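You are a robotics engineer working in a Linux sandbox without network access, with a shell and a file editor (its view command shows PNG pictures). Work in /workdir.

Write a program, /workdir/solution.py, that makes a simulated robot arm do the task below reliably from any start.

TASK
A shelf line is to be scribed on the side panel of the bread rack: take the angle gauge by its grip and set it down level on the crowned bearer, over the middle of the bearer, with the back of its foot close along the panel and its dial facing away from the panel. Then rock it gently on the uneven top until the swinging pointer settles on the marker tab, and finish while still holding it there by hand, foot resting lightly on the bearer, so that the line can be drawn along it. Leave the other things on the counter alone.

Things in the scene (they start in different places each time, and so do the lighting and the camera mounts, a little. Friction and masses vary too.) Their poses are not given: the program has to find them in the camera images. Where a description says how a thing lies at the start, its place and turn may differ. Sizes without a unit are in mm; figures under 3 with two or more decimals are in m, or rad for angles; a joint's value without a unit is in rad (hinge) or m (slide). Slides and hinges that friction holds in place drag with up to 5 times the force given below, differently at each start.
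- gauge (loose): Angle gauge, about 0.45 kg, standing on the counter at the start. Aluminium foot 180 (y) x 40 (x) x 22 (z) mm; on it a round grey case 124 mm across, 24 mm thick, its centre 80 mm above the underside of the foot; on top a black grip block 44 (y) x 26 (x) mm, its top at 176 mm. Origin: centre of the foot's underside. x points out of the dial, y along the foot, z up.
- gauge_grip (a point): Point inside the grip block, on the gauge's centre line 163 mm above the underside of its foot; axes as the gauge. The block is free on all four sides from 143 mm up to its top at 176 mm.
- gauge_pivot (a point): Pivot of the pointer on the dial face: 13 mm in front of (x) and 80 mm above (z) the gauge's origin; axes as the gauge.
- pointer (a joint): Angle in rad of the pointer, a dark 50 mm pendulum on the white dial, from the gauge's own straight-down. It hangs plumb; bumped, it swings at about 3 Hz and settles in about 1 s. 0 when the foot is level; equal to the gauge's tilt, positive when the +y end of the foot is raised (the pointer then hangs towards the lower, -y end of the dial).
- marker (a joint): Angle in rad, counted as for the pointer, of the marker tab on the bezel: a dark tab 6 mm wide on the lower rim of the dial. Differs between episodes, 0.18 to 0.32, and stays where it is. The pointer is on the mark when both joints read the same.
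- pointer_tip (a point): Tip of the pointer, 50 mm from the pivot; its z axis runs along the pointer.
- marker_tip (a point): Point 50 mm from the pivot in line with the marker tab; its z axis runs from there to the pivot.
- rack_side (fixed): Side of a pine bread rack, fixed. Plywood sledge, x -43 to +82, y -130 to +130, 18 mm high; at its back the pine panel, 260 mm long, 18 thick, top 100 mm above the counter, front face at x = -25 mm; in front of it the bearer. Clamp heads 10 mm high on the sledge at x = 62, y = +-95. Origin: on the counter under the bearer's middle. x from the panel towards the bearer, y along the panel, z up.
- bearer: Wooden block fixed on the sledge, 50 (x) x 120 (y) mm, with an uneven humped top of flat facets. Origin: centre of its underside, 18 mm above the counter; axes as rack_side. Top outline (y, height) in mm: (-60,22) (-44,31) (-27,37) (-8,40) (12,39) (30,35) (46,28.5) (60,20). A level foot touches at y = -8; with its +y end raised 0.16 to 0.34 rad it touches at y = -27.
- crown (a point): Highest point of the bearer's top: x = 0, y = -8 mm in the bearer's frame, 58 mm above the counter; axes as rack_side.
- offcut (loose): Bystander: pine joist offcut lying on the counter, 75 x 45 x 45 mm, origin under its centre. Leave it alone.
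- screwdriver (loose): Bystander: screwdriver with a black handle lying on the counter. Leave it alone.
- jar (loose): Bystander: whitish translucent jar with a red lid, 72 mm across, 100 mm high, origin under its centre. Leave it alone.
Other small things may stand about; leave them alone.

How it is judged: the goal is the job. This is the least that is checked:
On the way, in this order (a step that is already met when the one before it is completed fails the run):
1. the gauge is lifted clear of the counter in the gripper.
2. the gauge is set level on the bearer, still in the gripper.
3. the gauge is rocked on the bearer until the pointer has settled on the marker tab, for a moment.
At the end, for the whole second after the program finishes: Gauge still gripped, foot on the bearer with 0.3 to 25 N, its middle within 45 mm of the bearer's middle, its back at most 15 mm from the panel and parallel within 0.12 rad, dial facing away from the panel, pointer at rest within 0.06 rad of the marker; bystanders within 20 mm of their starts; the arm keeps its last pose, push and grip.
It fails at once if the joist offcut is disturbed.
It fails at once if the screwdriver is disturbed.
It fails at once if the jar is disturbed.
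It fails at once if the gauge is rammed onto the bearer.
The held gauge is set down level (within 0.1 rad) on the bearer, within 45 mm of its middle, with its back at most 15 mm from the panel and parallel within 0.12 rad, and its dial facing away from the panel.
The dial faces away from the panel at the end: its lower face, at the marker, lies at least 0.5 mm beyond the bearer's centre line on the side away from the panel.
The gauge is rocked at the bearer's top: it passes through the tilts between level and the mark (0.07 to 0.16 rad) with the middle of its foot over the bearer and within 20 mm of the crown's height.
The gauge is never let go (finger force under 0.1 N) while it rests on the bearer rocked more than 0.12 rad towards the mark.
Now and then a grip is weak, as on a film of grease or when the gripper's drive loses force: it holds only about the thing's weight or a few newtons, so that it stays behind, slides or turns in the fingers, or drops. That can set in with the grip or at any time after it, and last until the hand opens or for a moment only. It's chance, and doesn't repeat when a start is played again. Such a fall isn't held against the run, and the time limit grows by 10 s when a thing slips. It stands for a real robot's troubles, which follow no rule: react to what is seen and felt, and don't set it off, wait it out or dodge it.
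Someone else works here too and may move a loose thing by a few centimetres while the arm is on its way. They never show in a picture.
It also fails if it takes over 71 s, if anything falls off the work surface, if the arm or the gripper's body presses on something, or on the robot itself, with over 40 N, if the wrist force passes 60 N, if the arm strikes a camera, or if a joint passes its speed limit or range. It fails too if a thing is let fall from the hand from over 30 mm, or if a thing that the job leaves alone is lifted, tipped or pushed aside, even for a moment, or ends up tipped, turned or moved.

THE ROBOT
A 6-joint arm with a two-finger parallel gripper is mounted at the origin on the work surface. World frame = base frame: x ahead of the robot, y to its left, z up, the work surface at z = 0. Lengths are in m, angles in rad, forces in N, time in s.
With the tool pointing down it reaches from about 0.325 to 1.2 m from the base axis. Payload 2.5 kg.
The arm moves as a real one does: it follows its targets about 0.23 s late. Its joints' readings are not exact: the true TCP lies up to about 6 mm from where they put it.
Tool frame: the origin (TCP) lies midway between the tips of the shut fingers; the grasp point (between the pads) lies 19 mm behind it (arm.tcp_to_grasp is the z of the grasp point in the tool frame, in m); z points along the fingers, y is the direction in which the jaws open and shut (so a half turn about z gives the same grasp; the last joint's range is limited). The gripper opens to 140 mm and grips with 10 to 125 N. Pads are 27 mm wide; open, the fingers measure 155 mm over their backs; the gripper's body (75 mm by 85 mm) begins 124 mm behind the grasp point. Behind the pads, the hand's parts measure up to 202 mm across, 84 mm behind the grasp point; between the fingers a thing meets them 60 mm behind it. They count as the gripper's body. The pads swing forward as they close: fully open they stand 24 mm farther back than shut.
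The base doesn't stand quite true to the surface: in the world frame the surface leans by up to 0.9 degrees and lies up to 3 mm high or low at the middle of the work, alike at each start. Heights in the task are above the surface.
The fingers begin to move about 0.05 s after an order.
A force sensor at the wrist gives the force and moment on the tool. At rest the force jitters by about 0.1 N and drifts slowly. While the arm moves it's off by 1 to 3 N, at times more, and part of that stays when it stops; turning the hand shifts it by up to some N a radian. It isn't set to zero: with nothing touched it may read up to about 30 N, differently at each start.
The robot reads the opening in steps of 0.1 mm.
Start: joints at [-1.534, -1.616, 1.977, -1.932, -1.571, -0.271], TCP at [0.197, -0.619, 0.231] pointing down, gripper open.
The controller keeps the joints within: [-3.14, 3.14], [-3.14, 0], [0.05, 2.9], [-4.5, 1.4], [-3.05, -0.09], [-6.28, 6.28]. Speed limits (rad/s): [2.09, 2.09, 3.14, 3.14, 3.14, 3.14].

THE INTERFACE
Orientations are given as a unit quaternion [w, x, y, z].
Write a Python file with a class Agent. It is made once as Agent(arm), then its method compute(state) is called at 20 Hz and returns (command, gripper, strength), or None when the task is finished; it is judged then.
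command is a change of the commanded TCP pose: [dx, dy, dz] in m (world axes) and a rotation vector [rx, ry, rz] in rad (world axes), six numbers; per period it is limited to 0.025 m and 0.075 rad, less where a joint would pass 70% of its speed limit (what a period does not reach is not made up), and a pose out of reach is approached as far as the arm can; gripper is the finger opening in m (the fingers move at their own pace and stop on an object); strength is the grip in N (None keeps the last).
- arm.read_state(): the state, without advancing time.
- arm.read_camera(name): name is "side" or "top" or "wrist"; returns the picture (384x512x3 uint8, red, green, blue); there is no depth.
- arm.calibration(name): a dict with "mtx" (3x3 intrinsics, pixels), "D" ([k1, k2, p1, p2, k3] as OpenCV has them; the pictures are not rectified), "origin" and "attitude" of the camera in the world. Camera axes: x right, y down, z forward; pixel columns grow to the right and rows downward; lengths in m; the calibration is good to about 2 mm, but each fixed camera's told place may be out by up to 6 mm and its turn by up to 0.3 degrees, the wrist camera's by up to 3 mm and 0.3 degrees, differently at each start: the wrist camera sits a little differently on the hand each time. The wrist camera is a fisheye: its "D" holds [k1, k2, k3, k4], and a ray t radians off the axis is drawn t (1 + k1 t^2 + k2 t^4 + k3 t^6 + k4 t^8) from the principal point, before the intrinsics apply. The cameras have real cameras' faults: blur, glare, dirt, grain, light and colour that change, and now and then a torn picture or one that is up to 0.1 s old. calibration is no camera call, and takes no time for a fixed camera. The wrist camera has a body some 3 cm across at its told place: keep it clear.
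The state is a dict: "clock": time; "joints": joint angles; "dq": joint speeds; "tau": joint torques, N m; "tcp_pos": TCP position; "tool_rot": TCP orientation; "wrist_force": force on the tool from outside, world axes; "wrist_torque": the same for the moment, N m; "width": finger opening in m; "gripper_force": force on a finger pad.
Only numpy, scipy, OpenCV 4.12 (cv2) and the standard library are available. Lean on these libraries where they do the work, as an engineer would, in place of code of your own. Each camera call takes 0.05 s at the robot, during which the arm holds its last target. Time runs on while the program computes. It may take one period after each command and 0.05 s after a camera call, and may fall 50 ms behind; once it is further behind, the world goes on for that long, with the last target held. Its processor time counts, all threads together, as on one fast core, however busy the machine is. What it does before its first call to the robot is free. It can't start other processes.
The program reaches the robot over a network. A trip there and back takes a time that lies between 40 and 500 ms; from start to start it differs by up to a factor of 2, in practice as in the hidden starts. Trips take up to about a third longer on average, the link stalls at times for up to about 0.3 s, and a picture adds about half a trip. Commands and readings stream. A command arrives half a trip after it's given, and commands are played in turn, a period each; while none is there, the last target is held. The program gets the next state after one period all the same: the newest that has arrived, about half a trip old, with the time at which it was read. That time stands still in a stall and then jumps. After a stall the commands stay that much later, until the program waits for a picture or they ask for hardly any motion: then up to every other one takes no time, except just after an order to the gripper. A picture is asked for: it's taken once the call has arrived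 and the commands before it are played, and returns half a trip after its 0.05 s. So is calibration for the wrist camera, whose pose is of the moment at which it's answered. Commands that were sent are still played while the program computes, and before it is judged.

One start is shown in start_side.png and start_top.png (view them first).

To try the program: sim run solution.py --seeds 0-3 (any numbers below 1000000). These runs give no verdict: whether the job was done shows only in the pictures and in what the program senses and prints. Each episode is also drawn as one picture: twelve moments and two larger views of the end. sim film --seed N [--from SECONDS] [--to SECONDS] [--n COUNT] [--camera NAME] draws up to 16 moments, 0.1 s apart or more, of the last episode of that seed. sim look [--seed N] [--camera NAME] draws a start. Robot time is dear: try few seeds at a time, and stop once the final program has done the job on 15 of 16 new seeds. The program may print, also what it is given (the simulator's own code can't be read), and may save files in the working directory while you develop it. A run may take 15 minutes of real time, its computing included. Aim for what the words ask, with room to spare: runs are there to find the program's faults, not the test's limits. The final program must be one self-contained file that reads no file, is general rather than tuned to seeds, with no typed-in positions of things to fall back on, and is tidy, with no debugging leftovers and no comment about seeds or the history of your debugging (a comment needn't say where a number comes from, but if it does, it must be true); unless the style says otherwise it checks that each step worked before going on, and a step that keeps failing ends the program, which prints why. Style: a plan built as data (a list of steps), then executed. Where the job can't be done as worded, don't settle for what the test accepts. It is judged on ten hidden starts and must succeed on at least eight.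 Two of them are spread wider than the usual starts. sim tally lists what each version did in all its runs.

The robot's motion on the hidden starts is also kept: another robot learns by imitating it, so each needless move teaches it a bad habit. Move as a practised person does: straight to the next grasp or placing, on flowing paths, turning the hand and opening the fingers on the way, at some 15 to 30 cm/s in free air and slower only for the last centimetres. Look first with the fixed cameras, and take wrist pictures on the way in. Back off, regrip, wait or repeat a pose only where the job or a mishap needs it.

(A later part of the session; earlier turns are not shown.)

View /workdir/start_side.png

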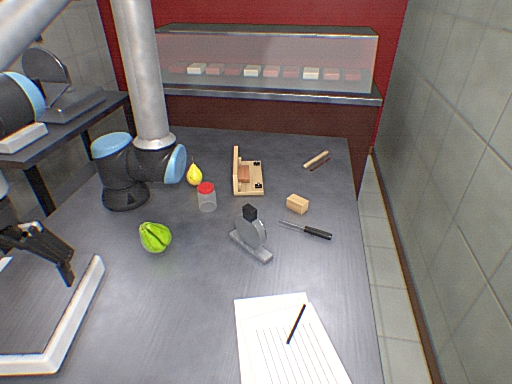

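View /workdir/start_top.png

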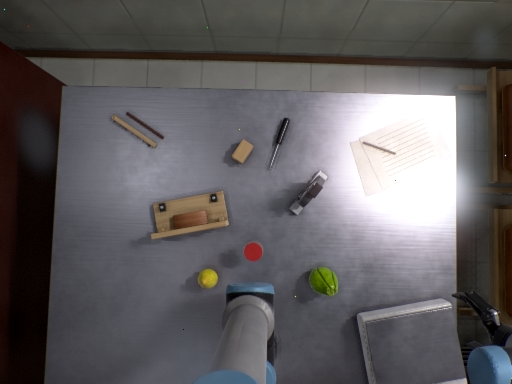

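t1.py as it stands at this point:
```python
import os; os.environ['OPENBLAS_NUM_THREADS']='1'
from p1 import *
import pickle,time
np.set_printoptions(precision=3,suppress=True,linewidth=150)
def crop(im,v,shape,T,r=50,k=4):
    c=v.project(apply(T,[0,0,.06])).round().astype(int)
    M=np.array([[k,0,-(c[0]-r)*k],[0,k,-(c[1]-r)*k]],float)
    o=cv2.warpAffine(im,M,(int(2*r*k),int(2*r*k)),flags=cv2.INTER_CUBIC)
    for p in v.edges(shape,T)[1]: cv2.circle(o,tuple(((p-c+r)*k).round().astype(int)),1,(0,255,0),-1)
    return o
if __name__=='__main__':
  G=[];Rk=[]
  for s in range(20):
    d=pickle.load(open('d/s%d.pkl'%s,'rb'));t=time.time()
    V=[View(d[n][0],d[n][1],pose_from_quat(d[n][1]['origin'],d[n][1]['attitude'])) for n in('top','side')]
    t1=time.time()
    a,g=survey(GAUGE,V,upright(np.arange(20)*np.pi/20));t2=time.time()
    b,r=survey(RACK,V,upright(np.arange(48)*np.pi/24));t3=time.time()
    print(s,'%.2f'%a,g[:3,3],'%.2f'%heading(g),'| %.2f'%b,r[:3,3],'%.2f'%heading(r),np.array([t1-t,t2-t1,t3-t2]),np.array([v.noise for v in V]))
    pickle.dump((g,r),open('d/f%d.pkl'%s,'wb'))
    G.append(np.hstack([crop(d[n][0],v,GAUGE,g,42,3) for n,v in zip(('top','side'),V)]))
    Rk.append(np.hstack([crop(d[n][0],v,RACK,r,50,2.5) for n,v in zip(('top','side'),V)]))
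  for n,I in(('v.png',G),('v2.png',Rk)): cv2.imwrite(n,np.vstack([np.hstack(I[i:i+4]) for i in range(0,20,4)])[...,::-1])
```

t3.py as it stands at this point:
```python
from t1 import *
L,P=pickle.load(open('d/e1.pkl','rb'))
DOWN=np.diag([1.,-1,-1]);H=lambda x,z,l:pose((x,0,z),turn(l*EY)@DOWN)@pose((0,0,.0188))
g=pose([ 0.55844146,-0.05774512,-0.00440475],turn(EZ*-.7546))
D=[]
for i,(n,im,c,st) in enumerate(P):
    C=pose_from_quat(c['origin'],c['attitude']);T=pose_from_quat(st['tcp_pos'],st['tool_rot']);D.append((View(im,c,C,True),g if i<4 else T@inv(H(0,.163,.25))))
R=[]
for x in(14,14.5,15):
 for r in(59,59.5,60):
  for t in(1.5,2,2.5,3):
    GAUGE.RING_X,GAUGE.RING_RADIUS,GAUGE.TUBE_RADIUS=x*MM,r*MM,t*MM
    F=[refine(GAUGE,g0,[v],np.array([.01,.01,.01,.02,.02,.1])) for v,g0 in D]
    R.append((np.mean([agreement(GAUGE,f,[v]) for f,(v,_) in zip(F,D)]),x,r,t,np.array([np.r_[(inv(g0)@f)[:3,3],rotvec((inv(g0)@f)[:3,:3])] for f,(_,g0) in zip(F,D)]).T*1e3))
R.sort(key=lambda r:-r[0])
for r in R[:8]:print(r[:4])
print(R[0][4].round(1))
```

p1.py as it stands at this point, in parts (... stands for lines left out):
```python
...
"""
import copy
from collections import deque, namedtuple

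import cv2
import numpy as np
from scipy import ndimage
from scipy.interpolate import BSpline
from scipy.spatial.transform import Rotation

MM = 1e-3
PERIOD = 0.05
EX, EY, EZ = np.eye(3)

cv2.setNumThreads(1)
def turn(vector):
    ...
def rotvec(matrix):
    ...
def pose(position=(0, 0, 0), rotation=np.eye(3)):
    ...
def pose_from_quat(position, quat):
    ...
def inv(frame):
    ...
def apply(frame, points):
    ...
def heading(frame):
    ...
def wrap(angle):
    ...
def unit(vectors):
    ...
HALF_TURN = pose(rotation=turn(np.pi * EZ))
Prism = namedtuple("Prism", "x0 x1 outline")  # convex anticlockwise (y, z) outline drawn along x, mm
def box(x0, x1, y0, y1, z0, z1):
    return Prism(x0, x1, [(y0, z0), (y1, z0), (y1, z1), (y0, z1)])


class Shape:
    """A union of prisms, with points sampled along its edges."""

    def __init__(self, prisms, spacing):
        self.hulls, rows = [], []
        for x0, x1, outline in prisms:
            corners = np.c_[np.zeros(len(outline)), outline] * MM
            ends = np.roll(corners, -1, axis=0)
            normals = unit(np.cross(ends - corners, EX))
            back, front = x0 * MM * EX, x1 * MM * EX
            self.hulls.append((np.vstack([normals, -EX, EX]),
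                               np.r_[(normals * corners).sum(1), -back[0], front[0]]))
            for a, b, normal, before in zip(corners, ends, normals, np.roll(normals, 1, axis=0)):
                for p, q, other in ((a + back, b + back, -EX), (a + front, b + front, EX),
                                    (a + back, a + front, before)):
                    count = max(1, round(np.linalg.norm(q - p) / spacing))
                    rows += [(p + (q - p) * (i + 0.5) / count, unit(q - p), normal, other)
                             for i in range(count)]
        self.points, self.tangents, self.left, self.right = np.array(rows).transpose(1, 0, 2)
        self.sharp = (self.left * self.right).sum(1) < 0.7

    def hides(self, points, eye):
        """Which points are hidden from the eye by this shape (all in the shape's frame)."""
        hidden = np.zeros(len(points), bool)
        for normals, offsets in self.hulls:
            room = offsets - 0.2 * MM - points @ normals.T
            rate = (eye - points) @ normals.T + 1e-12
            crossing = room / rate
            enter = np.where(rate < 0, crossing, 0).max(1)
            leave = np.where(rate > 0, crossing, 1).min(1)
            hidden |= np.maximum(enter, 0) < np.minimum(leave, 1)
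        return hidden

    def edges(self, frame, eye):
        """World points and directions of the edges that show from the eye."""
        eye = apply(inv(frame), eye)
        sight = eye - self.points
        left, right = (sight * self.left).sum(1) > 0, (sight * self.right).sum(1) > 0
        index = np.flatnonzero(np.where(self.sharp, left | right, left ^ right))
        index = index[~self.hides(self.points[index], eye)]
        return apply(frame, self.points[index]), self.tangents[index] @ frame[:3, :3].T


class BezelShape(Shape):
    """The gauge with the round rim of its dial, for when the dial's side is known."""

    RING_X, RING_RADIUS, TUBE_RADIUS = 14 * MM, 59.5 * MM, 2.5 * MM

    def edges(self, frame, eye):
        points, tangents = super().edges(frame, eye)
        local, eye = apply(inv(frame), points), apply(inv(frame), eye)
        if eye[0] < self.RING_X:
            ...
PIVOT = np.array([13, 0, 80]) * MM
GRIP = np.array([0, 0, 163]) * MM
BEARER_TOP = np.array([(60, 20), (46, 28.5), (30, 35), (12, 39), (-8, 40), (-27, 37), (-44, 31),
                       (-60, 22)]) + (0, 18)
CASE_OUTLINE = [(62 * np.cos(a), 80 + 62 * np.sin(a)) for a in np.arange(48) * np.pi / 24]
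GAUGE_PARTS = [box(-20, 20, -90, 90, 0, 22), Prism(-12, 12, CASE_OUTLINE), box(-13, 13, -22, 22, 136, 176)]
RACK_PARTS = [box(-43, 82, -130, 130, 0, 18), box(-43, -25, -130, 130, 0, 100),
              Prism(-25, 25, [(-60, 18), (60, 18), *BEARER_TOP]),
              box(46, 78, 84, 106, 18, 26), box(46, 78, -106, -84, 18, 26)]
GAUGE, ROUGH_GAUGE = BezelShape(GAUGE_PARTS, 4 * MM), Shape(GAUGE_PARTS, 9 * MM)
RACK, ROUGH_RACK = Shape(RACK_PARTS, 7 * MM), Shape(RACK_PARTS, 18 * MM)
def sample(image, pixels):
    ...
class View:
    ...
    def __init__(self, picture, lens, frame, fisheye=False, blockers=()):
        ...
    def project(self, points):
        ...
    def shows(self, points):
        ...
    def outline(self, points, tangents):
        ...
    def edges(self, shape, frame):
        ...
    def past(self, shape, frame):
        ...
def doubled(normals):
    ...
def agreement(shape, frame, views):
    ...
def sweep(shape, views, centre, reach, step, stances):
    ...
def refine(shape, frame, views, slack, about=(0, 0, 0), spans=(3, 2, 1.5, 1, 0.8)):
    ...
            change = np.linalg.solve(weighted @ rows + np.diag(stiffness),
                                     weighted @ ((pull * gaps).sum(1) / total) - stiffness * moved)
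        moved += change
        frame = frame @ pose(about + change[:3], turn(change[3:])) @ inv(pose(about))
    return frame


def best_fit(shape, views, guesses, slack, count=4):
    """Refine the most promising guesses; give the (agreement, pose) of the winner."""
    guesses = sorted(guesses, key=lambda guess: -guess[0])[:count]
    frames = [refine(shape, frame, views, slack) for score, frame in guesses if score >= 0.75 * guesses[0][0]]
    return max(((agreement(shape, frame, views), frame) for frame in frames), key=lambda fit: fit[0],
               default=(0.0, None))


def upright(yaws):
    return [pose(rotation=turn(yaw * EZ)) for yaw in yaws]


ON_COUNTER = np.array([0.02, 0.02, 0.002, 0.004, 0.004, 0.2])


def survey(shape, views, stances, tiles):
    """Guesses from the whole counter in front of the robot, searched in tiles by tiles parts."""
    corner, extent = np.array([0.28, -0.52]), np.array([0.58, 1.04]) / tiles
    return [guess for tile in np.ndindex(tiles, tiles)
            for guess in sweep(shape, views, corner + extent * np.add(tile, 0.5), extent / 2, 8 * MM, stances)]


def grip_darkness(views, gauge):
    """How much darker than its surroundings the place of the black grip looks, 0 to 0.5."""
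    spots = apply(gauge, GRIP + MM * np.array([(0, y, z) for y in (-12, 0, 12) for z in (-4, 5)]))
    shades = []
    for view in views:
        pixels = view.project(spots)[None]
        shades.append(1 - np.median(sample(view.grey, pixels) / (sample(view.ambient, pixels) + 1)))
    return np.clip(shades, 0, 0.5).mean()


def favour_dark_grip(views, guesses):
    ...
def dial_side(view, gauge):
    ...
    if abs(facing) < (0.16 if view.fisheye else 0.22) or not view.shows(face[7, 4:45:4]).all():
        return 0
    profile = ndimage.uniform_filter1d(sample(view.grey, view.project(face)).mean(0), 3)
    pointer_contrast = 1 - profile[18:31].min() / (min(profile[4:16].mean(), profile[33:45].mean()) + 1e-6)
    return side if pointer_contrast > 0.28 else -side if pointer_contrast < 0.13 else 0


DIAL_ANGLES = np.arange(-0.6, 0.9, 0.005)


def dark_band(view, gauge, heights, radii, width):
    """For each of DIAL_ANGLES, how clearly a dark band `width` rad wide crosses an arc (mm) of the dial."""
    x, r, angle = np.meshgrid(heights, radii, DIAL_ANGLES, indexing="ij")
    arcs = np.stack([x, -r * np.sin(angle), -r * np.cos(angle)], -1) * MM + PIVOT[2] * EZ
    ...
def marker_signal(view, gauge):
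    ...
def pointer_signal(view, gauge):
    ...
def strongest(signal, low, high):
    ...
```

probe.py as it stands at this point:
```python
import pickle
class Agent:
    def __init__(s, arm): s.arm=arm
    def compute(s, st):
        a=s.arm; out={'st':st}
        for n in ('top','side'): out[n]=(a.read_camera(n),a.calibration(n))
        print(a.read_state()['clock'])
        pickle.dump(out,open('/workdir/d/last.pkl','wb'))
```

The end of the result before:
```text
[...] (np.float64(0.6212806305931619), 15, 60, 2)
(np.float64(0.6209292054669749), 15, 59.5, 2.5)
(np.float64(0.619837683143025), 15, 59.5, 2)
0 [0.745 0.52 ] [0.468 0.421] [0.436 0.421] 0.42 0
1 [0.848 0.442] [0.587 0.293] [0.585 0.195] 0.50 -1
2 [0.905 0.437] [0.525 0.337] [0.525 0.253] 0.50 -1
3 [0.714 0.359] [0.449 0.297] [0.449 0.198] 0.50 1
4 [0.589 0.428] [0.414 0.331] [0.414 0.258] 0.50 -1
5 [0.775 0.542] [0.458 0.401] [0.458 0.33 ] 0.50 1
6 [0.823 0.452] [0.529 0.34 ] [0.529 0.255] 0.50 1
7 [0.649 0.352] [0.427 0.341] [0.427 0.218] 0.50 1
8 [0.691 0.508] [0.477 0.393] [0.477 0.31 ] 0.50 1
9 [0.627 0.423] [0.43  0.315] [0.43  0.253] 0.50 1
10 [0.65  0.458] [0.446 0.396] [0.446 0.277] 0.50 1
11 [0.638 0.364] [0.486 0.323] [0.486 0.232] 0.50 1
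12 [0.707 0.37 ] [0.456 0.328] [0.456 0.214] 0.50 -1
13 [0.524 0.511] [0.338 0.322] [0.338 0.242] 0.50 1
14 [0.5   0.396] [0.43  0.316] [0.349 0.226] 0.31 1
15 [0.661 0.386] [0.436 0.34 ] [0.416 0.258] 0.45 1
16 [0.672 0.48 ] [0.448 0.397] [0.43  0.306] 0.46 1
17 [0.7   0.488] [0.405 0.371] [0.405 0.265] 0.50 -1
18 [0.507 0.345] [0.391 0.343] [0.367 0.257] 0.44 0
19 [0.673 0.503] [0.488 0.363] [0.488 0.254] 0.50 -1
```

```bash
cd /workdir; sed -i 's/for x in(14,14.5,15)/for x in(14.5,15,15.5,16)/; s/for r in(59,59.5,60)/for r in(59.5,60,60.5)/' t3.py; python3 t3.py 2>/dev/null
cat > t4.py <<'E'
from t1 import *
O=[]
for s in (0,13,16,5):
    d=pickle.load(open('d/s%d.pkl'%s,'rb'));t=time.time()
    V=[View(d[n][0],d[n][1],pose_from_quat(d[n][1]['origin'],d[n][1]['attitude'])) for n in('top','side')]
    g,r=pickle.load(open('d/f%d.pkl'%s,'rb'))
    W=[v.past(RACK,r) for v in V]
    gg=favour_dark_grip(W,survey(ROUGH_GAUGE,W,upright(np.arange(18)*np.pi/18),2))
    F=[refine(ROUGH_GAUGE,f,W,ON_COUNTER) for _,f in gg];A=favour_dark_grip(W,[(agreement(ROUGH_GAUGE,f,W),f) for f in F])
    a,f=max([x for x in A if np.linalg.norm(x[1][:2,3]-g[:2,3])>.03],key=lambda x:x[0]);print(s,a,f[:3,3],[agreement(ROUGH_GAUGE,T,[v]) for T in(g,f) for v in W])
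    O.append(np.hstack([crop(d[n][0],v,ROUGH_GAUGE,T,40,5) for T in(g,f) for n,v in zip(('top','side'),W)]))
cv2.imwrite('v.png',np.vstack(O)[...,::-1])
E
python3 t4.py
```

View /workdir/v.png

```text
(np.float64(0.6237040715328036), 15.5, 60, 2.5)
(np.float64(0.6232695259795205), 15, 60, 2.5)
(np.float64(0.6231366579402208), 15.5, 60.5, 2.5)
(np.float64(0.6212806305931619), 15, 60, 2)
(np.float64(0.6209292054669749), 15, 59.5, 2.5)
(np.float64(0.6207095941726739), 15.5, 60, 2)
(np.float64(0.619837683143025), 15, 59.5, 2)
(np.float64(0.6195694382552188), 15, 60.5, 2.5)
[[ -0.3  -1.4   2.3   1.3   1.9   2.    3.2   3.1   1.9]
 [  2.    0.8   0.3  -0.3   0.6   0.6   1.1   0.9   0.6]
 [ -2.2  -1.1  -0.6  -0.6  -0.8  -1.7  -1.3  -0.7  -0.6]
 [ 11.3  12.5  12.    5.5   5.4   5.5   9.6   8.    5.7]
 [  8.1  12.1   3.6  -1.8  -4.9  -9.6 -15.8 -12.9  -5.9]
 [  1.6  -0.   -1.2   1.4  -0.    2.7   1.5   3.5   2.5]]
0 0.420993948464313 [ 0.557  0.304 -0.   ] [np.float64(0.45217934823319544), np.float64(0.4830013642572375), np.float64(0.34453787875717395), np.float64(0.497450018171452)]
13 0.24173522715341467 [ 0.721 -0.032 -0.001] [np.float64(0.23894764875880997), np.float64(0.43790363730613946), np.float64(0.4210286013815055), np.float64(0.22359867102760034)]
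16 0.3064266033224691 [ 0.751 -0.045 -0.002] [np.float64(0.4740619179989891), np.float64(0.4222513348593563), np.float64(0.45489881074826005), np.float64(0.25324134797109793)]
5 0.32988786487984145 [ 0.783  0.437 -0.004] [np.float64(0.35763030431603565), np.float64(0.5576429758977725), np.float64(0.6431291789472509), np.float64(0.15914070079024)]
```

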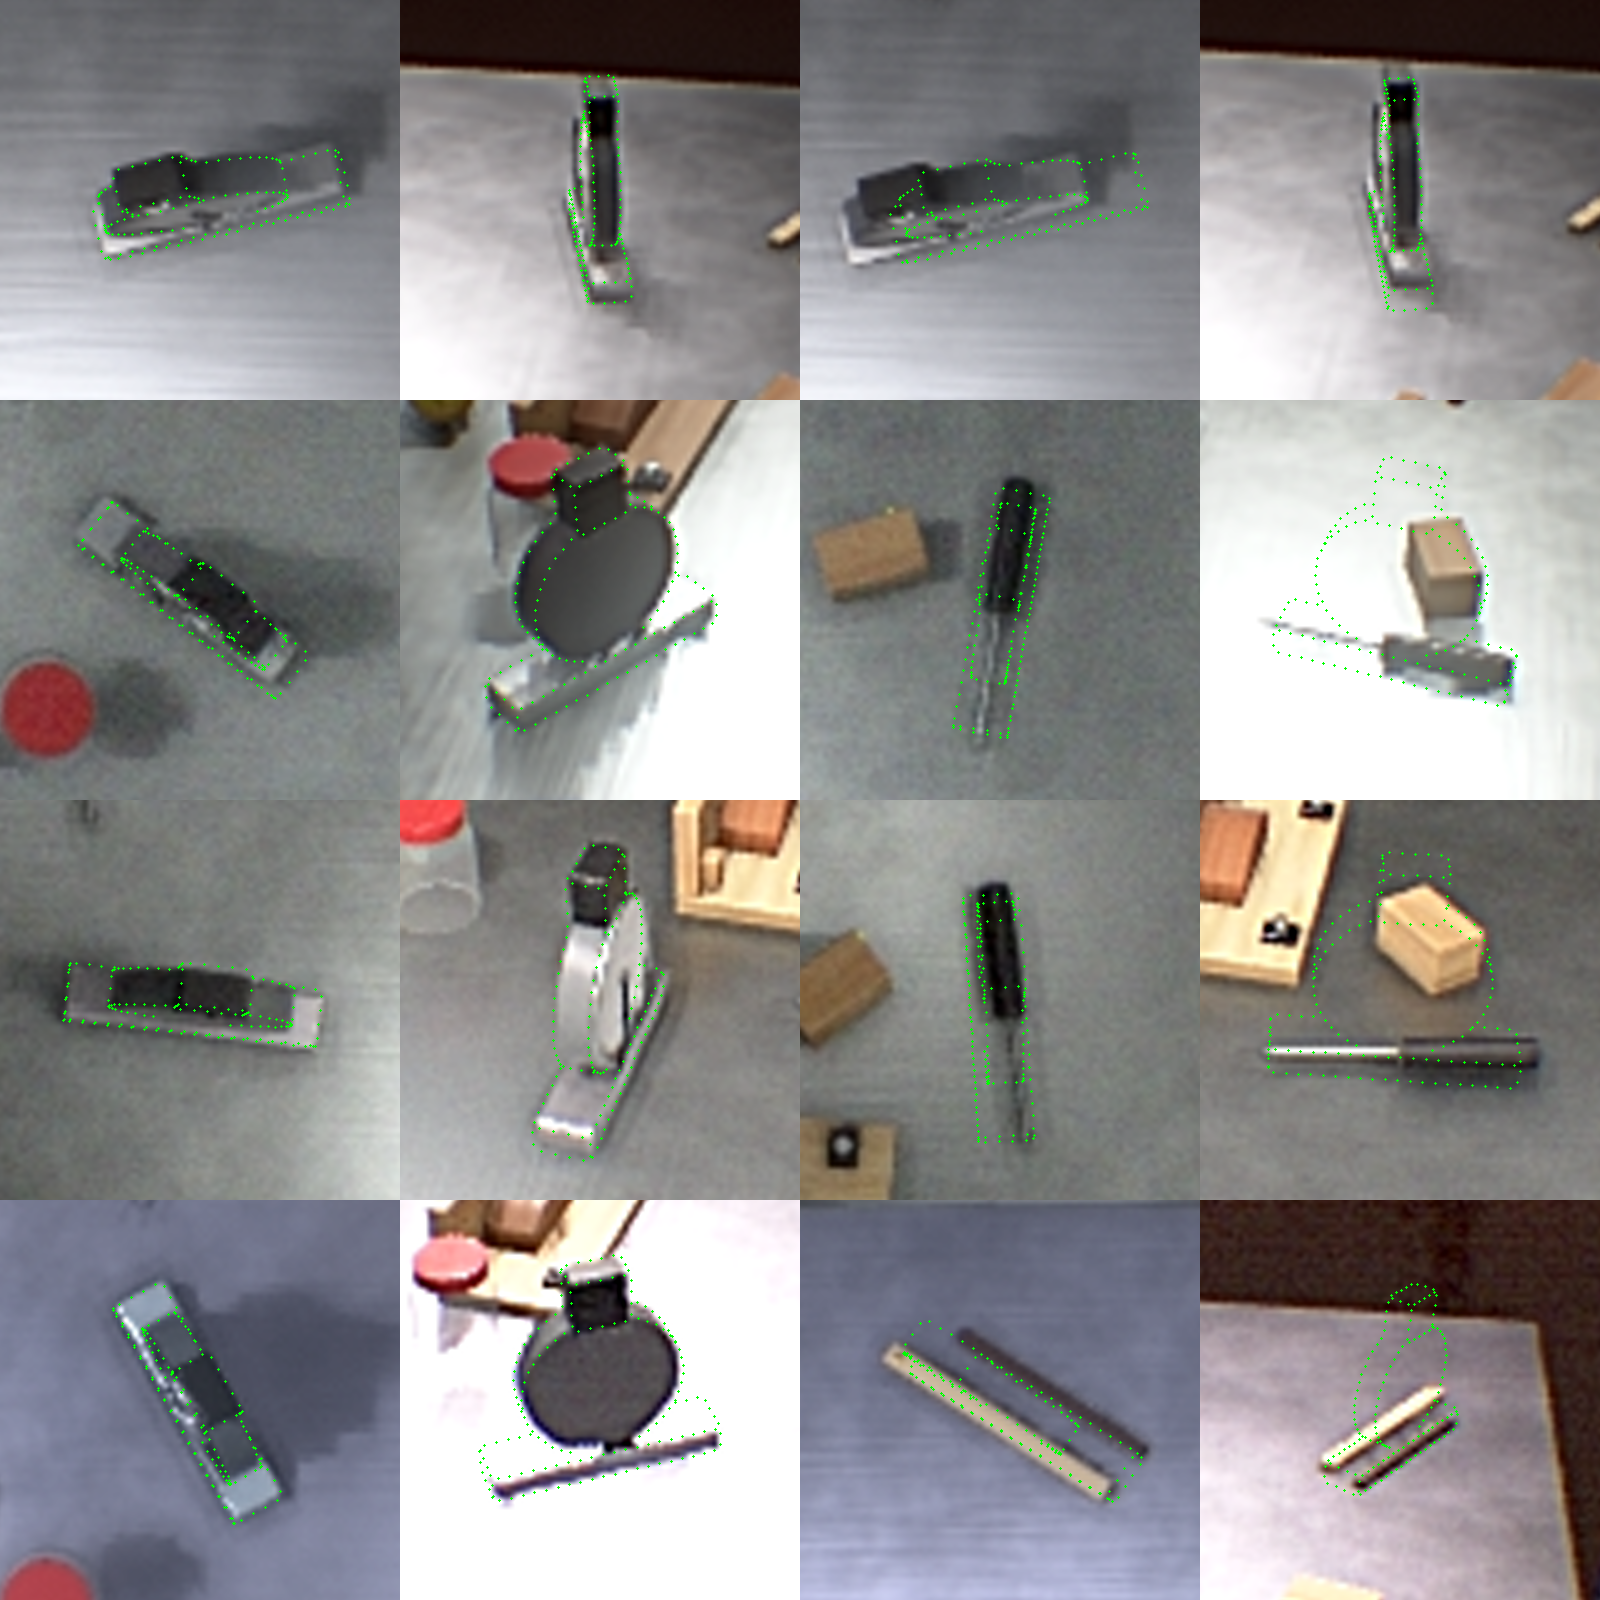

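```bash
cd /workdir; python3 - <<'E'
s=open('p1.py').read()
s=s.replace("= 14 * MM, 59.5 * MM","= 15 * MM, 60 * MM").replace("from scipy.interpolate import BSpline\n","")
a=s.index('def best_fit');b=s.index('def upright')
s=s[:a]+s[b:]
s=s.replace('''ON_COUNTER = np.array([0.02, 0.02, 0.002, 0.004, 0.004, 0.2])
''','''# Expected errors of a pose, for refine().
ON_COUNTER = np.array([0.02, 0.02, 0.003, 0.005, 0.005, 0.2])
CAMERA_ERROR = np.array([0.005, 0.005, 0.005, 0.004, 0.004, 0.02])
NEAR = np.array([0.01, 0.01, 0.006, 0.01, 0.01, 0.1])
IN_HAND = np.array([0.01, 0.003, 0.01, 0.005, 0.05, 0.01])
LOOSE = np.array([0.02, 0.02, 0.01, 0.1, 0.1, 0.2])


def leading(guesses, count):
    """The poses of the few (score, pose)s that are worth a closer look, best first."""
    guesses = sorted(guesses, key=lambda guess: -guess[0])[:count]
    return [frame for score, frame in guesses if score >= guesses[0][0] - 0.3 * abs(guesses[0][0])]


def winner(fits):
    return max(fits, key=lambda fit: fit[0])


def best_fit(shape, views, frames, slack, about=(0, 0, 0)):
    """Refine several guesses; give the (agreement, pose) of the best."""
    frames = [refine(shape, frame, views, slack, about) for frame in frames]
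    return winner((agreement(shape, frame, views), frame) for frame in frames)
''')
a=s.index('def grip_darkness');b=s.index('DIAL_ANGLES =')
s=s[:a]+'''def grip_credit(views, gauge):
    """1 if the place of the black grip looks dark in every view, down to 0.5 if in none."""
    spots = apply(gauge, GRIP + MM * np.array([(0, y, z) for y in (-12, 0, 12) for z in (-12, -2)]))
    credit = 1.0
    for view in views:
        pixels = view.project(spots)[None]
        shade = np.median(sample(view.grey, pixels) / (sample(view.ambient, pixels) + 1))
        credit *= np.clip(1.5 - shade, 0.5, 1)
    return credit ** (1 / len(views))


def find_rack(views):
    guesses = survey(ROUGH_RACK, views[:1], upright(np.arange(48) * np.pi / 24), 1)
    return best_fit(ROUGH_RACK, views, leading(guesses, 3), ON_COUNTER)


def pick_gauge(views, guesses, count=4):
    """The (score, pose) of the guess that all the views bear out, each given its own camera error."""
    fits = []
    for frame in leading([(score * grip_credit(views, frame), frame) for score, frame in guesses], count):
        frame = refine(ROUGH_GAUGE, frame, views, ON_COUNTER, spans=(3, 2, 1.2))
        each = [agreement(ROUGH_GAUGE, refine(ROUGH_GAUGE, frame, [view], CAMERA_ERROR, spans=(1.5, 1)), [view])
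                for view in views]
        fits.append((np.prod(np.clip(each, 0, 1)) ** (1 / len(views)) * grip_credit(views, frame), frame))
    return winner(fits)


def dial_side(view, gauge):
    """1 if the dial is on the +x side of the pose, -1 if on the other, 0 if the view can't tell."""
    gauge = refine(ROUGH_GAUGE, gauge, [view], CAMERA_ERROR, spans=(2, 1.5, 1))
    facing = unit(apply(inv(gauge), view.eye) - PIVOT[2] * EZ)[0]
    side = int(np.sign(facing))
    y, z = np.meshgrid(np.arange(-30, 31), np.arange(38, 68, 2))
    face = apply(gauge, np.stack([np.full(y.shape, 15 * side), y, z], -1) * MM)
    if abs(facing) < (0.16 if view.fisheye else 0.22) or not view.shows(face[7, 10:51:5]).all():
        return 0
    profile = sample(view.grey, view.project(face)).mean(0)
    line, flank = ndimage.uniform_filter1d(profile, 3), ndimage.uniform_filter1d(profile, 11)
    middle = np.arange(20, 41)
    pointer_contrast = 1 - (line[middle] / (np.minimum(flank[middle - 14], flank[middle + 14]) + 1e-6)).min()
    return side if pointer_contrast > 0.28 else -side if pointer_contrast < 0.13 else 0


'''+s[b:]
open('p1.py','w').write(s)
E
cat > p2.py <<'E'


# ---------------------------------------------------------------- the robot

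DOWN = np.diag([1.0, -1.0, -1.0])  # tool pointing down, with the wrist camera on the +x side
WRIST_LENGTH = 0.36  # from the TCP back to the wrist's centre
WRIST_ROOM = 0.36  # least distance of the wrist's centre from the base axis
TURN_RATE = 1.25

# A leg of a path. It starts `overlap` s before the leg ahead of it ends, which rounds the corner.
Leg = namedtuple("Leg", "goal speed overlap ramp", defaults=(0.28, 0.0, 0.4))


def hand_shape(width):
    """The fingers and their links, roughly, in the tool frame."""
    gap = width / 2 / MM
    tip = -24 * (gap / 70) ** 2
    return Shape([box(-thick, thick, *sorted((side * inner, side * outer)), back, front)
                  for side in (-1, 1)
                  for thick, inner, outer, back, front in ((14, gap, gap + 9, tip - 66, tip),
                                                           (19, gap, gap + 38, -150, tip - 64))], 1.0)


def wrist_centre(tool):
    return apply(tool, -WRIST_LENGTH * EZ)[:2]


def progress(time, cruise, ramp):
    """Share of a leg that is done at a time, when its speed rises and falls smoothly over `ramp`."""
    def run(t):
        rising = np.clip(t, 0, ramp)
        return (rising - ramp / np.pi * np.sin(np.pi * rising / ramp)) / 2 + max(t - ramp, 0)
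    return (run(time) - run(time - cruise)) / cruise


class Robot:
    """The arm's senses and its commanded pose. Motions are generators that yield once per period."""

    def __init__(self, arm, state):
        self.arm, self.state = arm, state
        self.target, self.opening = self.tool, state["width"]
        self.yaw = heading(self.target @ pose(rotation=DOWN))  # of the target, counted through whole turns
        self.forces = deque([state["wrist_force"]], maxlen=4)
        self.lenses = {name: arm.calibration(name) for name in ("top", "side", "wrist")}
        self.hand_eye = inv(self.tool) @ self.told_pose("wrist")

    def told_pose(self, camera):
        return pose_from_quat(self.lenses[camera]["origin"], self.lenses[camera]["attitude"])

    def sense(self, state):
        self.state = state
        self.forces.append(state["wrist_force"])

    @property
    def tool(self):
        return pose_from_quat(self.state["tcp_pos"], self.state["tool_rot"])

    @property
    def force(self):
        return np.mean(self.forces, axis=0)

    def fixed_views(self):
        pictures = {name: self.arm.read_camera(name) for name in ("top", "side")}
        return [View(picture, self.lenses[name], self.told_pose(name)) for name, picture in pictures.items()]

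    def wrist_view(self):
        picture = self.arm.read_camera("wrist")
        self.sense(self.arm.read_state())
        return View(picture, self.lenses["wrist"], self.tool @ self.hand_eye, True,
                    [(hand_shape(self.state["width"]), self.tool)])

    def pause(self, seconds):
        for _ in range(round(seconds / PERIOD)):
            yield

    def arrive(self, within):
        """Wait for the arm to catch up with its target. If it stays short, go on from where it is."""
        for _ in range(round(1.5 / PERIOD)):
            error = inv(self.target) @ self.tool
            if np.linalg.norm(error[:3, 3]) + 0.1 * np.linalg.norm(rotvec(error[:3, :3])) < within:
                return
            yield
        raise OutOfReach("the arm does not get to its target")

    def move(self, *legs, yaw_near=None):
        """Follow the legs. Of equal headings, each takes the one nearest to yaw_near or to the last."""
        def coordinates(tool, near):
            yaw = near + wrap(heading(tool @ pose(rotation=DOWN)) - near)
            return np.r_[tool[:3, 3], yaw, rotvec(turn(-yaw * EZ) @ tool[:3, :3] @ DOWN)]

        first = last = coordinates(self.target, self.yaw)
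        origin, end, timed = self.target, 0.0, []
        for leg in legs:
            change = coordinates(leg.goal, last[3] if yaw_near is None else yaw_near) - last
            cruise = max(np.linalg.norm(change[:3]) / leg.speed, np.linalg.norm(change[3:]) / TURN_RATE, 0.01)
            ramp = min(leg.ramp, np.sqrt(cruise * leg.ramp))
            cruise = max(cruise, ramp)
            midway = (wrist_centre(origin) + wrist_centre(leg.goal)) / 2
            room = min(np.linalg.norm(wrist_centre(origin)), np.linalg.norm(wrist_centre(leg.goal)), WRIST_ROOM)
            length = np.linalg.norm(change[:2])
            bow = unit(midway) * max(0, room + 0.1 * length - np.linalg.norm(midway))  # round the base
            start = max(0.0, end - leg.overlap)
            timed.append((start, cruise, ramp, change, np.pad(bow, (0, 5))))
            origin, last, end = leg.goal, last + change, max(end, start + cruise + ramp)
        for time in np.arange(1, np.ceil(end / PERIOD) + 1) * PERIOD:
            now = first.copy()
            for start, cruise, ramp, change, bow in timed:
                share = progress(time - start, cruise, ramp)
                now += share * change + 4 * share * (1 - share) * bow
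            self.yaw, self.target = now[3], pose(now[:3], turn(now[3] * EZ) @ turn(now[4:]) @ DOWN)
            yield


# ---------------------------------------------------------------- the job

class Mishap(Exception):
    """A step did not work. Its kind picks the remedy."""


class Unseen(Mishap):
    """The pictures don't show what they should."""


class OutOfReach(Mishap):
    """The arm stays short of its target."""


class Missed(Mishap):
    """The gauge stands on the counter, but is not properly in the fingers."""


class Lost(Mishap):
    """The gauge has left the hand, or is not where it was."""


class Slipped(Mishap):
    """The gauge is on the bearer, in a grip that no longer holds it well."""


class Misplaced(Mishap):
    """The gauge is in the hand, but does not sit on the bearer as it should."""


STRENGTH = 80.0
GRIP_WIDTH = 44 * MM
WIDE_OPEN = 130 * MM
CARRY_HEIGHT = 128 * MM  # of the foot, above the panel and the jar
HOVER = np.array([18, 0, 76]) * MM  # the gauge's origin in the rack's frame, before and after setting it down
SEAT = np.array([1.5, 0, 58]) * MM
REST_FORCE = 6.0
STIFFNESS = 17 / MM  # of the arm pressing the gauge on the bearer, N/m
MARKER_RANGE = (0.16, 0.34)
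SEEN = 0.3  # least agreement that counts as having seen a thing


def levelled(frame):
    return pose(frame[:3, 3], turn(heading(frame) * EZ))


def raised(frame, height):
    return pose(height * EZ) @ frame


def rolled(tilt):
    """How a level foot moves, in the rack's frame, as it rolls over the bearer's facets to a tilt."""
    crown, corner = (np.r_[0, point] * MM for point in BEARER_TOP[4:6])
    facet = np.arctan2(*(crown - corner)[:0:-1])
    motion = np.eye(4)
    for point, angle in ((crown, min(tilt, facet)), (corner, max(tilt - facet, 0))):
        motion = pose(point, turn(angle * EX)) @ pose(-point) @ motion
    return motion


class Job:
    """What is known about the scene, and the steps of the work."""

    def __init__(self, robot):
        self.robot = robot
        self.start_yaw = robot.yaw
        self.rack = self.gauge = None  # poses in the world
        self.dial_known = False  # if not, self.gauge may be a half turn out
        self.held = self.first_held = None  # the gauge in the tool frame, now and when it was gripped
        self.marker_votes = np.zeros(len(DIAL_ANGLES))
        self.free_force = None  # wrist force with the gauge hanging just above the bearer
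        self.seated = None  # target of the tool with the gauge level on the bearer
        self.tilt = self.push = 0.0  # commanded roll from there, and further depth

    # ---- seeing

    def see(self, what, locate):
        """Take wrist pictures until locate(view) gives a (score, pose) that is borne out."""
        for _ in range(3):
            view = self.robot.wrist_view()
            score, frame = locate(view)
            if score > SEEN:
                return view, frame
        raise Unseen(f"the wrist camera does not find {what}")

    def standing_gauge(self, view):
        yaws = heading(self.gauge) + np.arange(-5, 6) * 0.1
        stances = [raised(stance, self.gauge[2, 3]) for stance in upright(yaws)]
        guesses = sweep(ROUGH_GAUGE, [view], self.gauge[:2, 3], (0.075, 0.075), 3 * MM, stances)
        return best_fit(ROUGH_GAUGE, [view], leading(guesses, 3) + [self.gauge], ON_COUNTER)

    def gauge_in_hand(self, view):
        """Fit the gauge where it should be; failing that, where it may have slid or swung to."""
        expected = self.robot.tool @ self.held
        fit = best_fit(GAUGE, [view], [expected], IN_HAND, GRIP)
        if fit[0] > 0.45:
            return fit
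        blurred = copy.copy(view)
        blurred.field = cv2.GaussianBlur(view.field, (0, 0), 2)
        frames = [expected @ pose(GRIP + (x, 0, z), turn(swing * EY)) @ pose(-GRIP)
                  for x in (-7 * MM, 0, 7 * MM) for z in np.arange(-27, 10, 9) * MM
                  for swing in np.arange(-4, 5) * 0.05]
        guesses = [(agreement(ROUGH_GAUGE, frame, [blurred]), frame) for frame in frames]
        return winner([fit, best_fit(GAUGE, [view], leading(guesses, 4), IN_HAND, GRIP)])

    def see_held(self):
        view, self.gauge = self.see("the gauge in the hand", self.gauge_in_hand)
        self.held = inv(self.robot.tool) @ self.gauge
        self.marker_votes += marker_signal(view, self.gauge)
        return view

    def see_held_and_rack(self):
        """Both poses from one picture, so that the errors of camera and arm drop out between them."""
        for _ in range(3):
            view = self.see_held()
            behind = view.past(GAUGE, self.gauge)
            fit = best_fit(RACK, [behind], [self.rack], NEAR)
            if fit[0] < 0.5:
                stances = [raised(stance, self.rack[2, 3])
                           for stance in upright(heading(self.rack) + np.arange(-1, 2) * 0.03)]
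                guesses = sweep(ROUGH_RACK, [behind], self.rack[:2, 3], (0.02, 0.02), 2 * MM, stances)
                fit = winner([fit, best_fit(RACK, [behind], leading(guesses, 3), NEAR)])
            if fit[0] > SEEN:
                self.rack = fit[1]
                return view
        raise Unseen("the wrist camera does not find the rack")

    def face_dial(self, view):
        side = dial_side(view, self.gauge)
        self.dial_known = self.dial_known or side != 0
        if side < 0:
            self.gauge = self.gauge @ HALF_TURN
        return side

    def marker(self):
        angle, strength = strongest(self.marker_votes, *MARKER_RANGE)
        if strength < 0.2:
            raise Unseen("the marker tab cannot be made out")
        return angle

    # ---- feeling

    def gripping(self):
        return abs(self.robot.state["width"] - GRIP_WIDTH) < 6 * MM

    def holding(self, motion):
        """Run a motion for as long as the gauge stays between the fingers."""
        for _ in motion:
            if self.robot.state["width"] < GRIP_WIDTH - 10 * MM:
                raise Lost("the gauge has left the fingers")
            yield

    def load(self):
        return self.robot.force[2] - self.free_force[2]

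    def check_grip(self):
        shift = inv(self.first_held) @ self.held
        if np.linalg.norm(apply(shift, GRIP) - GRIP) > 7 * MM or np.linalg.norm(rotvec(shift[:3, :3])) > 0.08:
            raise Slipped("the gauge has moved in the fingers")
        if self.robot.state["gripper_force"] < STRENGTH / 4:
            raise Slipped("the grip has lost its force")

    # ---- poses and motions

    def grasp_pose(self):
        """Jaws across the grip's length; the hand leans over the dial, so that the camera can read it."""
        for lean in (0.25, 0.2, 0.15, 0.1, 0.05):
            tool = (levelled(self.gauge) @ pose(GRIP + 2 * MM * EZ, turn(lean * EY) @ DOWN)
                    @ pose(-self.robot.arm.tcp_to_grasp * EZ))
            if np.linalg.norm(wrist_centre(tool)) > WRIST_ROOM:
                break
        return tool

    def look_pose(self):
        return pose(levelled(self.gauge)[:3, :3] @ (0.025, 0, 0.055)) @ self.grasp_pose()

    def rack_yaw(self):
        return self.start_yaw + wrap(heading(self.rack) - self.start_yaw)

    def tool_for(self, place):
        """The tool pose that holds the gauge level at a place in the rack's frame."""
        return self.rack @ pose(place) @ inv(self.held)

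    def lean_on_bearer(self, tilt):
        """One period of resting on the bearer at a tilt, easing the load towards REST_FORCE."""
        self.tilt = tilt
        self.push += 1.2 * PERIOD * (REST_FORCE - self.load()) / STIFFNESS
        self.robot.target = raised(self.rack @ rolled(tilt) @ inv(self.rack) @ self.seated, -self.push)

    def roll_to(self, tilt):
        start, ramp = self.tilt, 0.4
        cruise = max(abs(tilt - start) / 0.16, ramp)
        for time in np.arange(1, np.ceil((cruise + ramp) / PERIOD) + 1) * PERIOD:
            self.lean_on_bearer(start + (tilt - start) * progress(time, cruise, ramp))
            yield

    def rest(self, seconds):
        """Stay on the bearer until the load has been light and sure for a while."""
        steady = 0
        for _ in range(round(4 / PERIOD)):
            self.lean_on_bearer(self.tilt)
            yield
            steady = steady + 1 if REST_FORCE - 2.5 < self.load() < REST_FORCE + 4 else 0
            if steady * PERIOD >= seconds:
                return
        raise Misplaced("the foot does not come to rest on the bearer")

    # ---- steps

    def survey(self):
        views = self.robot.fixed_views()
        score, self.rack = find_rack(views)
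        if score < SEEN:
            raise Unseen("the fixed cameras do not find the rack")
        views = [view.past(RACK, self.rack) for view in views]
        score, self.gauge = pick_gauge(views, survey(ROUGH_GAUGE, views, upright(np.arange(18) * np.pi / 18), 2))
        if score < 0.25:
            raise Unseen("the fixed cameras do not find the gauge")
        self.face_dial(views[1])
        yield

    def find_dial(self):
        """If the fixed cameras saw the gauge edge on, look at one of its faces on the way in."""
        if self.dial_known:
            return
        robot, gauge = self.robot, levelled(self.gauge)
        here = apply(inv(gauge), robot.target[:3, 3])
        end = 1 if here[1] > 0 else -1
        quarter = min((np.pi / 2, -np.pi / 2), key=lambda yaw: abs(wrap(heading(gauge) + yaw - robot.yaw)))
        spots = [gauge @ pose((x, 0.19 * end, 0.46), turn(quarter * EZ) @ DOWN) @ pose(-robot.hand_eye[:3, 3])
                 for x in (-0.12, 0.12)]
        spot = min(spots, key=lambda tool: (np.linalg.norm(wrist_centre(tool)) < WRIST_ROOM,
                                            np.linalg.norm(tool[:3, 3] - robot.target[:3, 3])))
        yield from robot.move(Leg(spot))
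        view, self.gauge = self.see("the gauge", self.standing_gauge)
        self.face_dial(view)

    def approach(self):
        """Come to just above the grip, and see there that the gauge stands as expected."""
        robot = self.robot
        robot.opening = WIDE_OPEN
        yaw_near = (self.start_yaw + self.rack_yaw()) / 2
        for _ in range(3):
            yield from robot.move(Leg(self.look_pose()), yaw_near=yaw_near)
            yield from robot.arrive(10 * MM)
            view, self.gauge = self.see("the gauge", self.standing_gauge)
            side = self.face_dial(view)
            if side > 0:
                self.gauge = refine(GAUGE, self.gauge, [view], NEAR, spans=(1.5, 1, 0.8))
                return
            if side == 0:
                yaw_near = None
        raise Unseen("the dial cannot be made out")

    def grasp(self):
        robot, tool = self.robot, self.grasp_pose()
        yield from robot.move(Leg(self.look_pose(), 0.2), Leg(tool, 0.18, overlap=0.3))
        yield from robot.arrive(10 * MM)
        robot.opening = 0.0
        for _ in range(round(1.5 / PERIOD)):
            yield
            if robot.state["gripper_force"] > 5 or robot.state["width"] < GRIP_WIDTH:
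                break
        self.held = inv(tool) @ self.gauge
        planned = apply(self.held, GRIP)
        self.see_held()
        if not self.gripping() or np.linalg.norm(apply(self.held, GRIP) - planned) > 9 * MM:
            raise Missed("the fingers have not closed on the grip")
        if robot.state["gripper_force"] < STRENGTH / 4:
            raise Missed("the grip has no force")
        # The jaws have centred the gauge: what the camera sees off centre is the error of its mount.
        recentre = pose(-self.held[1, 3] * EY)
        robot.hand_eye = recentre @ robot.hand_eye
        self.held = self.first_held = recentre @ self.held

    def carry(self):
        robot = self.robot
        hover = self.tool_for(HOVER)
        yield from self.holding(robot.move(
            Leg(raised(robot.target, CARRY_HEIGHT), 0.25),
            Leg(raised(hover, CARRY_HEIGHT - HOVER[2]), overlap=0.4, yaw=self.rack_yaw()),
            Leg(hover, 0.2, overlap=0.35)))
        yield from self.holding(robot.arrive(6 * MM))

    def set_down(self):
        robot = self.robot
        self.see_held_and_rack()
        sag = pose(robot.target[:3, 3] - robot.tool[:3, 3])
        seat = self.tool_for(SEAT)
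        self.free_force = robot.force
        yield from self.holding(self.touch_down(seat))
        # The arm lags its target; aiming at where it is now leaves just a light load.
        self.seated = raised(robot.target, robot.tool[2, 3] - robot.target[2, 3])
        self.tilt = self.push = 0.0
        robot.target = self.seated
        yield from self.holding(robot.pause(0.4))
        yield from self.holding(self.rest(0.15))
        self.check_grip()

    def touch_down(self, seat):
        robot = self.robot

        def descent():
            yield from robot.move(Leg(raised(seat, 8 * MM), 0.06), Leg(raised(seat, 4 * MM), 0.015, overlap=0.45))
            for _ in range(80):
                robot.target = raised(robot.target, -3.5 * MM * PERIOD)
                yield

        readings = deque([robot.force], maxlen=14)
        for _ in descent():
            self.free_force = np.median(readings, axis=0)
            if robot.state["wrist_force"][2] - self.free_force[2] > 2.5 and robot.tool[2, 3] < seat[2, 3] + 8 * MM:
                return
            readings.append(robot.state["wrist_force"])
            yield
        raise Misplaced("the foot does not meet the bearer")

    def rock(self):
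        """Roll to the marker, then read the dial and trim until the pointer is on the tab."""
        error = self.marker() - self.tilt
        for _ in range(4):
            yield from self.holding(self.roll_to(self.tilt + error))
            yield from self.holding(self.rest(0.6))
            rack = self.rack
            view = self.see_held_and_rack()
            placed, self.rack = inv(self.rack) @ self.gauge, rack
            self.check_grip()
            tilt = np.arcsin(placed[2, 1])
            gaps = apply(placed, np.array([(-20, -90, 0), (-20, 90, 0)]) * MM)[:, 0] + 25 * MM
            if gaps.max() > 12 * MM or abs(placed[1, 3]) > 20 * MM:
                raise Misplaced("the foot is out of place")
            pointer, _ = strongest(pointer_signal(view, self.gauge), -0.2, 0.6)
            error = self.marker() - tilt
            print("final", tilt, self.tilt, pointer, self.marker(), gaps / MM, (inv(rolled(tilt)) @ placed)[:3, 3] / MM)
            if abs(error) < 0.02:
                return
        raise Misplaced("the pointer does not settle on the marker")

    def hold(self):
        yield from self.holding(self.rest(0.3))
        self.check_grip()


Step = namedtuple("Step", "name action")
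PLAN = [Step(f.__name__, f) for f in (Job.survey, Job.find_dial, Job.approach, Job.grasp, Job.carry, Job.set_down, Job.rock, Job.hold)]


def execute(job, plan):
    for step in plan:
        try:
            print(step.name, job.robot.state["clock"])
            yield from step.action(job)
        except Mishap as m:
            print("MISHAP", step.name, m)
            return


class Agent:
    def __init__(self, arm):
        self.robot = Robot(arm, arm.read_state())
        self.job = Job(self.robot)
        self.work = execute(self.job, PLAN)

    def compute(self, state):
        robot = self.robot
        robot.sense(state)
        before = robot.target
        try:
            next(self.work)
        except StopIteration:
            return None
        after = robot.target
        return np.r_[after[:3, 3] - before[:3, 3], rotvec(after[:3, :3] @ before[:3, :3].T)], robot.opening, STRENGTH
E
python3 - <<'E'
s=open('p2.py').read()
s=s.replace('''which rounds the corner.
Leg = namedtuple("Leg", "goal speed overlap ramp", defaults=(0.28, 0.0, 0.4))''','''which rounds the corner.
# The hand turns the short way, unless `yaw` says near which heading, whole turns counted, it is to end.
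Leg = namedtuple("Leg", "goal speed overlap yaw", defaults=(0.28, 0.0, None))''')
s=s.replace("TURN_RATE = 1.25\n","TURN_RATE = 1.25\nRAMP = 0.4  # time to get up to speed\n")
s=s.replace('''*legs, yaw_near=None):
        """Follow the legs. Of equal headings, each takes the one nearest to yaw_near or to the last."""''','''*legs):
        """Follow the legs in one flowing motion."""''')
s=s.replace("if yaw_near is None else yaw_near","if leg.yaw is None else leg.yaw").replace("leg.ramp","RAMP")
s=s.replace("Leg(self.look_pose()), yaw_near=yaw_near)","Leg(self.look_pose(), yaw=yaw_near))")
s=s.replace("        sag = pose(robot.target[:3, 3] - robot.tool[:3, 3])\n","")
open('p2.py','w').write(s)
E
cat > dev_tail.py <<'E'


# ======== development wrapper
import pickle, os
np.set_printoptions(precision=3,suppress=True,linewidth=160)
_LOG=dict(states=[],views=[],fixed=[])
def _wrap(cls,name,after):
    f=getattr(cls,name)
    def g(self,*a):
        r=f(self,*a); after(self,r,*a); return r
    setattr(cls,name,g)
class _Arm:
    def __init__(s,a): s.a=a; s.last={}
    def __getattr__(s,n): return getattr(s.a,n)
    def read_camera(s,n): s.last[n]=s.a.read_camera(n); return s.last[n]
_wrap(Robot,'wrist_view',lambda s,v:_LOG['views'].append(dict(im=s.arm.last['wrist'],lens=v.lens,frame=v.frame,st=s.state)))
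_wrap(Robot,'fixed_views',lambda s,v:_LOG['fixed'].append({n:(s.arm.last[n],s.lenses[n]) for n in('top','side')}))
def _d(A,B): D=inv(A)@B; return '%s mm %s mrad'%((D[:3,3]*1e3).round(1),(rotvec(D[:3,:3])*1e3).round())
def _a(s,r,v): _LOG['views'][-1].update(g=r[1],kind='stand',prior=s.gauge); print('  stand %.2f'%r[0],_d(s.gauge,r[1]),r[1][:3,3],'%.2f'%heading(r[1]))
def _b(s,r,v): _LOG['views'][-1].update(g=r[1],kind='held',prior=s.robot.tool@s.held); print('  held %.2f'%r[0],_d(s.robot.tool@s.held,r[1]),'mk %.3f %.2f'%strongest(marker_signal(v,r[1]),.1,.4),'F %.0f'%s.robot.state['gripper_force'])
def _c(s,v): _LOG['views'][-1].update(r=s.rack); print('  rack %.2f'%agreement(RACK,s.rack,[v.past(GAUGE,s.gauge)]),s.rack[:3,3]*1e3,rotvec(s.rack[:3,:3]))
_wrap(Job,'standing_gauge',_a);_wrap(Job,'gauge_in_hand',_b);_wrap(Job,'see_held_and_rack',_c)
_td=Job.touch_down
def _t(s,seat):
    yield from _td(s,seat); print('  touch at %.1f mm, t %.1f'%((s.robot.tool[2,3]-seat[2,3])*1e3,s.robot.state['clock']))
Job.touch_down=_t
_Agent=Agent
class Agent(_Agent):
    def __init__(s,arm): super().__init__(_Arm(arm))
    def compute(s,st):
        r=None
        try:
            r=super().compute(st)
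            ff=s.job.free_force
            _LOG['states'].append((st,s.robot.target,np.nan if ff is None else st['wrist_force'][2]-ff[2],s.job.tilt))
            return r
        finally:
            if r is None: pickle.dump(_LOG,open('/workdir/d/last.pkl','wb')); print('  end load %.1f'%_LOG['states'][-1][2])
E
cat > go.sh <<'E'
cat p1.py p2.py > solution.py; cat solution.py dev_tail.py $EXTRA > dev.py
for s in "$@"; do sim run dev.py --seeds $s | grep -v '^1 run\|printed:'; mv d/last.pkl d/r$s$TAG.pkl; done
E
bash go.sh 0 4 9
```

```text
seed 0: ran (24.5 s, 0.3 s of it while the program computed)
  peaks (forces smoothed over 0.04 s; joint_speed as a share of its limit): {'wrist_N': 9.42, 'joint_speed': 0.58}
    survey 0.075
    find_dial 0.8667
      stand 0.26 [ 3.  13.7  2.7] mm [-2. -1. -9.] mrad [ 0.551  0.357 -0.001] 0.24
      stand 0.33 [ 1.7  5.  -0.2] mm [ 0.  1. 35.] mrad [ 0.552  0.348 -0.003] 0.28
    approach 4.85
      stand 0.69 [-4.9 -1.2 -1.2] mm [1. 2. 8.] mrad [ 0.548  0.346 -0.005] 0.29
      stand 0.56 [-6.8 -1.5 -1.2] mm [  5.   8. -21.] mrad [ 0.554  0.349 -0.006] -2.88
    grasp 10.5583
      held 0.59 [ 0.2 -0.7 -0.3] mm [ 6. -5. 15.] mrad mk 0.185 1.28 F 80
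    carry 12.4583
    set_down 16.0
      held 0.66 [ 0.4 -0.2  1.4] mm [-5. -1. -2.] mrad mk 0.330 0.14 F 79
      rack 0.68 [ 607.981 -166.603    0.696] [ 0.003 -0.007 -0.284]
      touch at -3.1 mm, t 19.7
    rock 20.2667
      held 0.68 [ 0.2 -0.2  0.1] mm [-3. -2. -1.] mrad mk 0.180 1.07 F 80
      rack 0.74 [ 608.24  -166.875    2.147] [ 0.006 -0.004 -0.285]
    final 0.17957930293297597 0.18500000000000072 0.1700000000000007 0.18000000000000071 [6.394 6.224] [ 1.309 -0.195 53.823]
    hold 22.7417
      end load 5.7
seed 0 drawn, picture: /workdir/pics/film_22_0.png
seed 4: ran (17.94 s, 0.2 s of it while the program computed)
  peaks (forces smoothed over 0.04 s; joint_speed as a share of its limit): {'wrist_N': 10.45, 'joint_speed': 0.24}
    survey 0.1
    find_dial 0.8583
    approach 0.8583
      stand 0.69 [-0.5  4.3 -1.7] mm [ 3.  8. -6.] mrad [ 0.624 -0.093 -0.004] -0.52
    grasp 4.55
      held 0.65 [0.6 0.1 0. ] mm [ 5. -4. -1.] mrad mk 0.105 0.41 F 82
    carry 6.4417
    set_down 9.2583
      held 0.67 [0.5 0.5 0.1] mm [ 3. -3.  0.] mrad mk 0.200 0.59 F 81
      rack 0.72 [600.99  259.567  -4.267] [-0.004  0.016  0.007]
      touch at -3.0 mm, t 12.9
    rock 13.5917
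      held 0.68 [ 0.3 -0.2  0.3] mm [ 0. -3. -0.] mrad mk 0.200 0.30 F 82
      rack 0.73 [602.152 259.876  -3.021] [0.005 0.008 0.002]
    final 0.18638240404044837 0.19500000000000067 0.1750000000000007 0.20000000000000073 [6.506 5.986] [ 1.246 -0.173 54.304]
    hold 16.1417
      end load 5.2
seed 4 drawn, picture: /workdir/pics/film_23_4.png
seed 9: ran (19.52 s, 0.27 s of it while the program computed)
  peaks (forces smoothed over 0.04 s; joint_speed as a share of its limit): {'wrist_N': 12.39, 'joint_speed': 0.52}; upsets: ['gauge was moved 22 mm at 5.4 s']
    survey 0.0833
    find_dial 0.8917
    approach 0.8917
      stand 0.54 [ -1.3 -10.9  -4.7] mm [-8. -8.  7.] mrad [ 0.617 -0.205 -0.003] 2.23
    grasp 4.7167
      held 0.65 [ 0.1 -4.4  0.1] mm [ 5. -2.  1.] mrad mk 0.220 0.57 F 82
    carry 6.675
    set_down 9.8583
      held 0.59 [-0.3  0.   1.9] mm [-5.  8.  1.] mrad mk 0.220 0.78 F 81
      rack 0.71 [496.841 125.346  -0.394] [0.001 0.015 0.166]
      touch at -3.6 mm, t 13.7
    rock 14.4417
      held 0.62 [-0.1 -0.3 -1.1] mm [ 0. -3. -0.] mrad mk 0.215 0.83 F 81
      rack 0.77 [497.882 124.84    1.191] [-0.002  0.01   0.168]
    final 0.22341580289677812 0.22000000000000072 0.22500000000000075 0.22000000000000075 [5.624 6.134] [ 0.879 -0.106 52.561]
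    hold 17.7667
      end load 5.9
seed 9 drawn, picture: /workdir/pics/film_24_9.png
```

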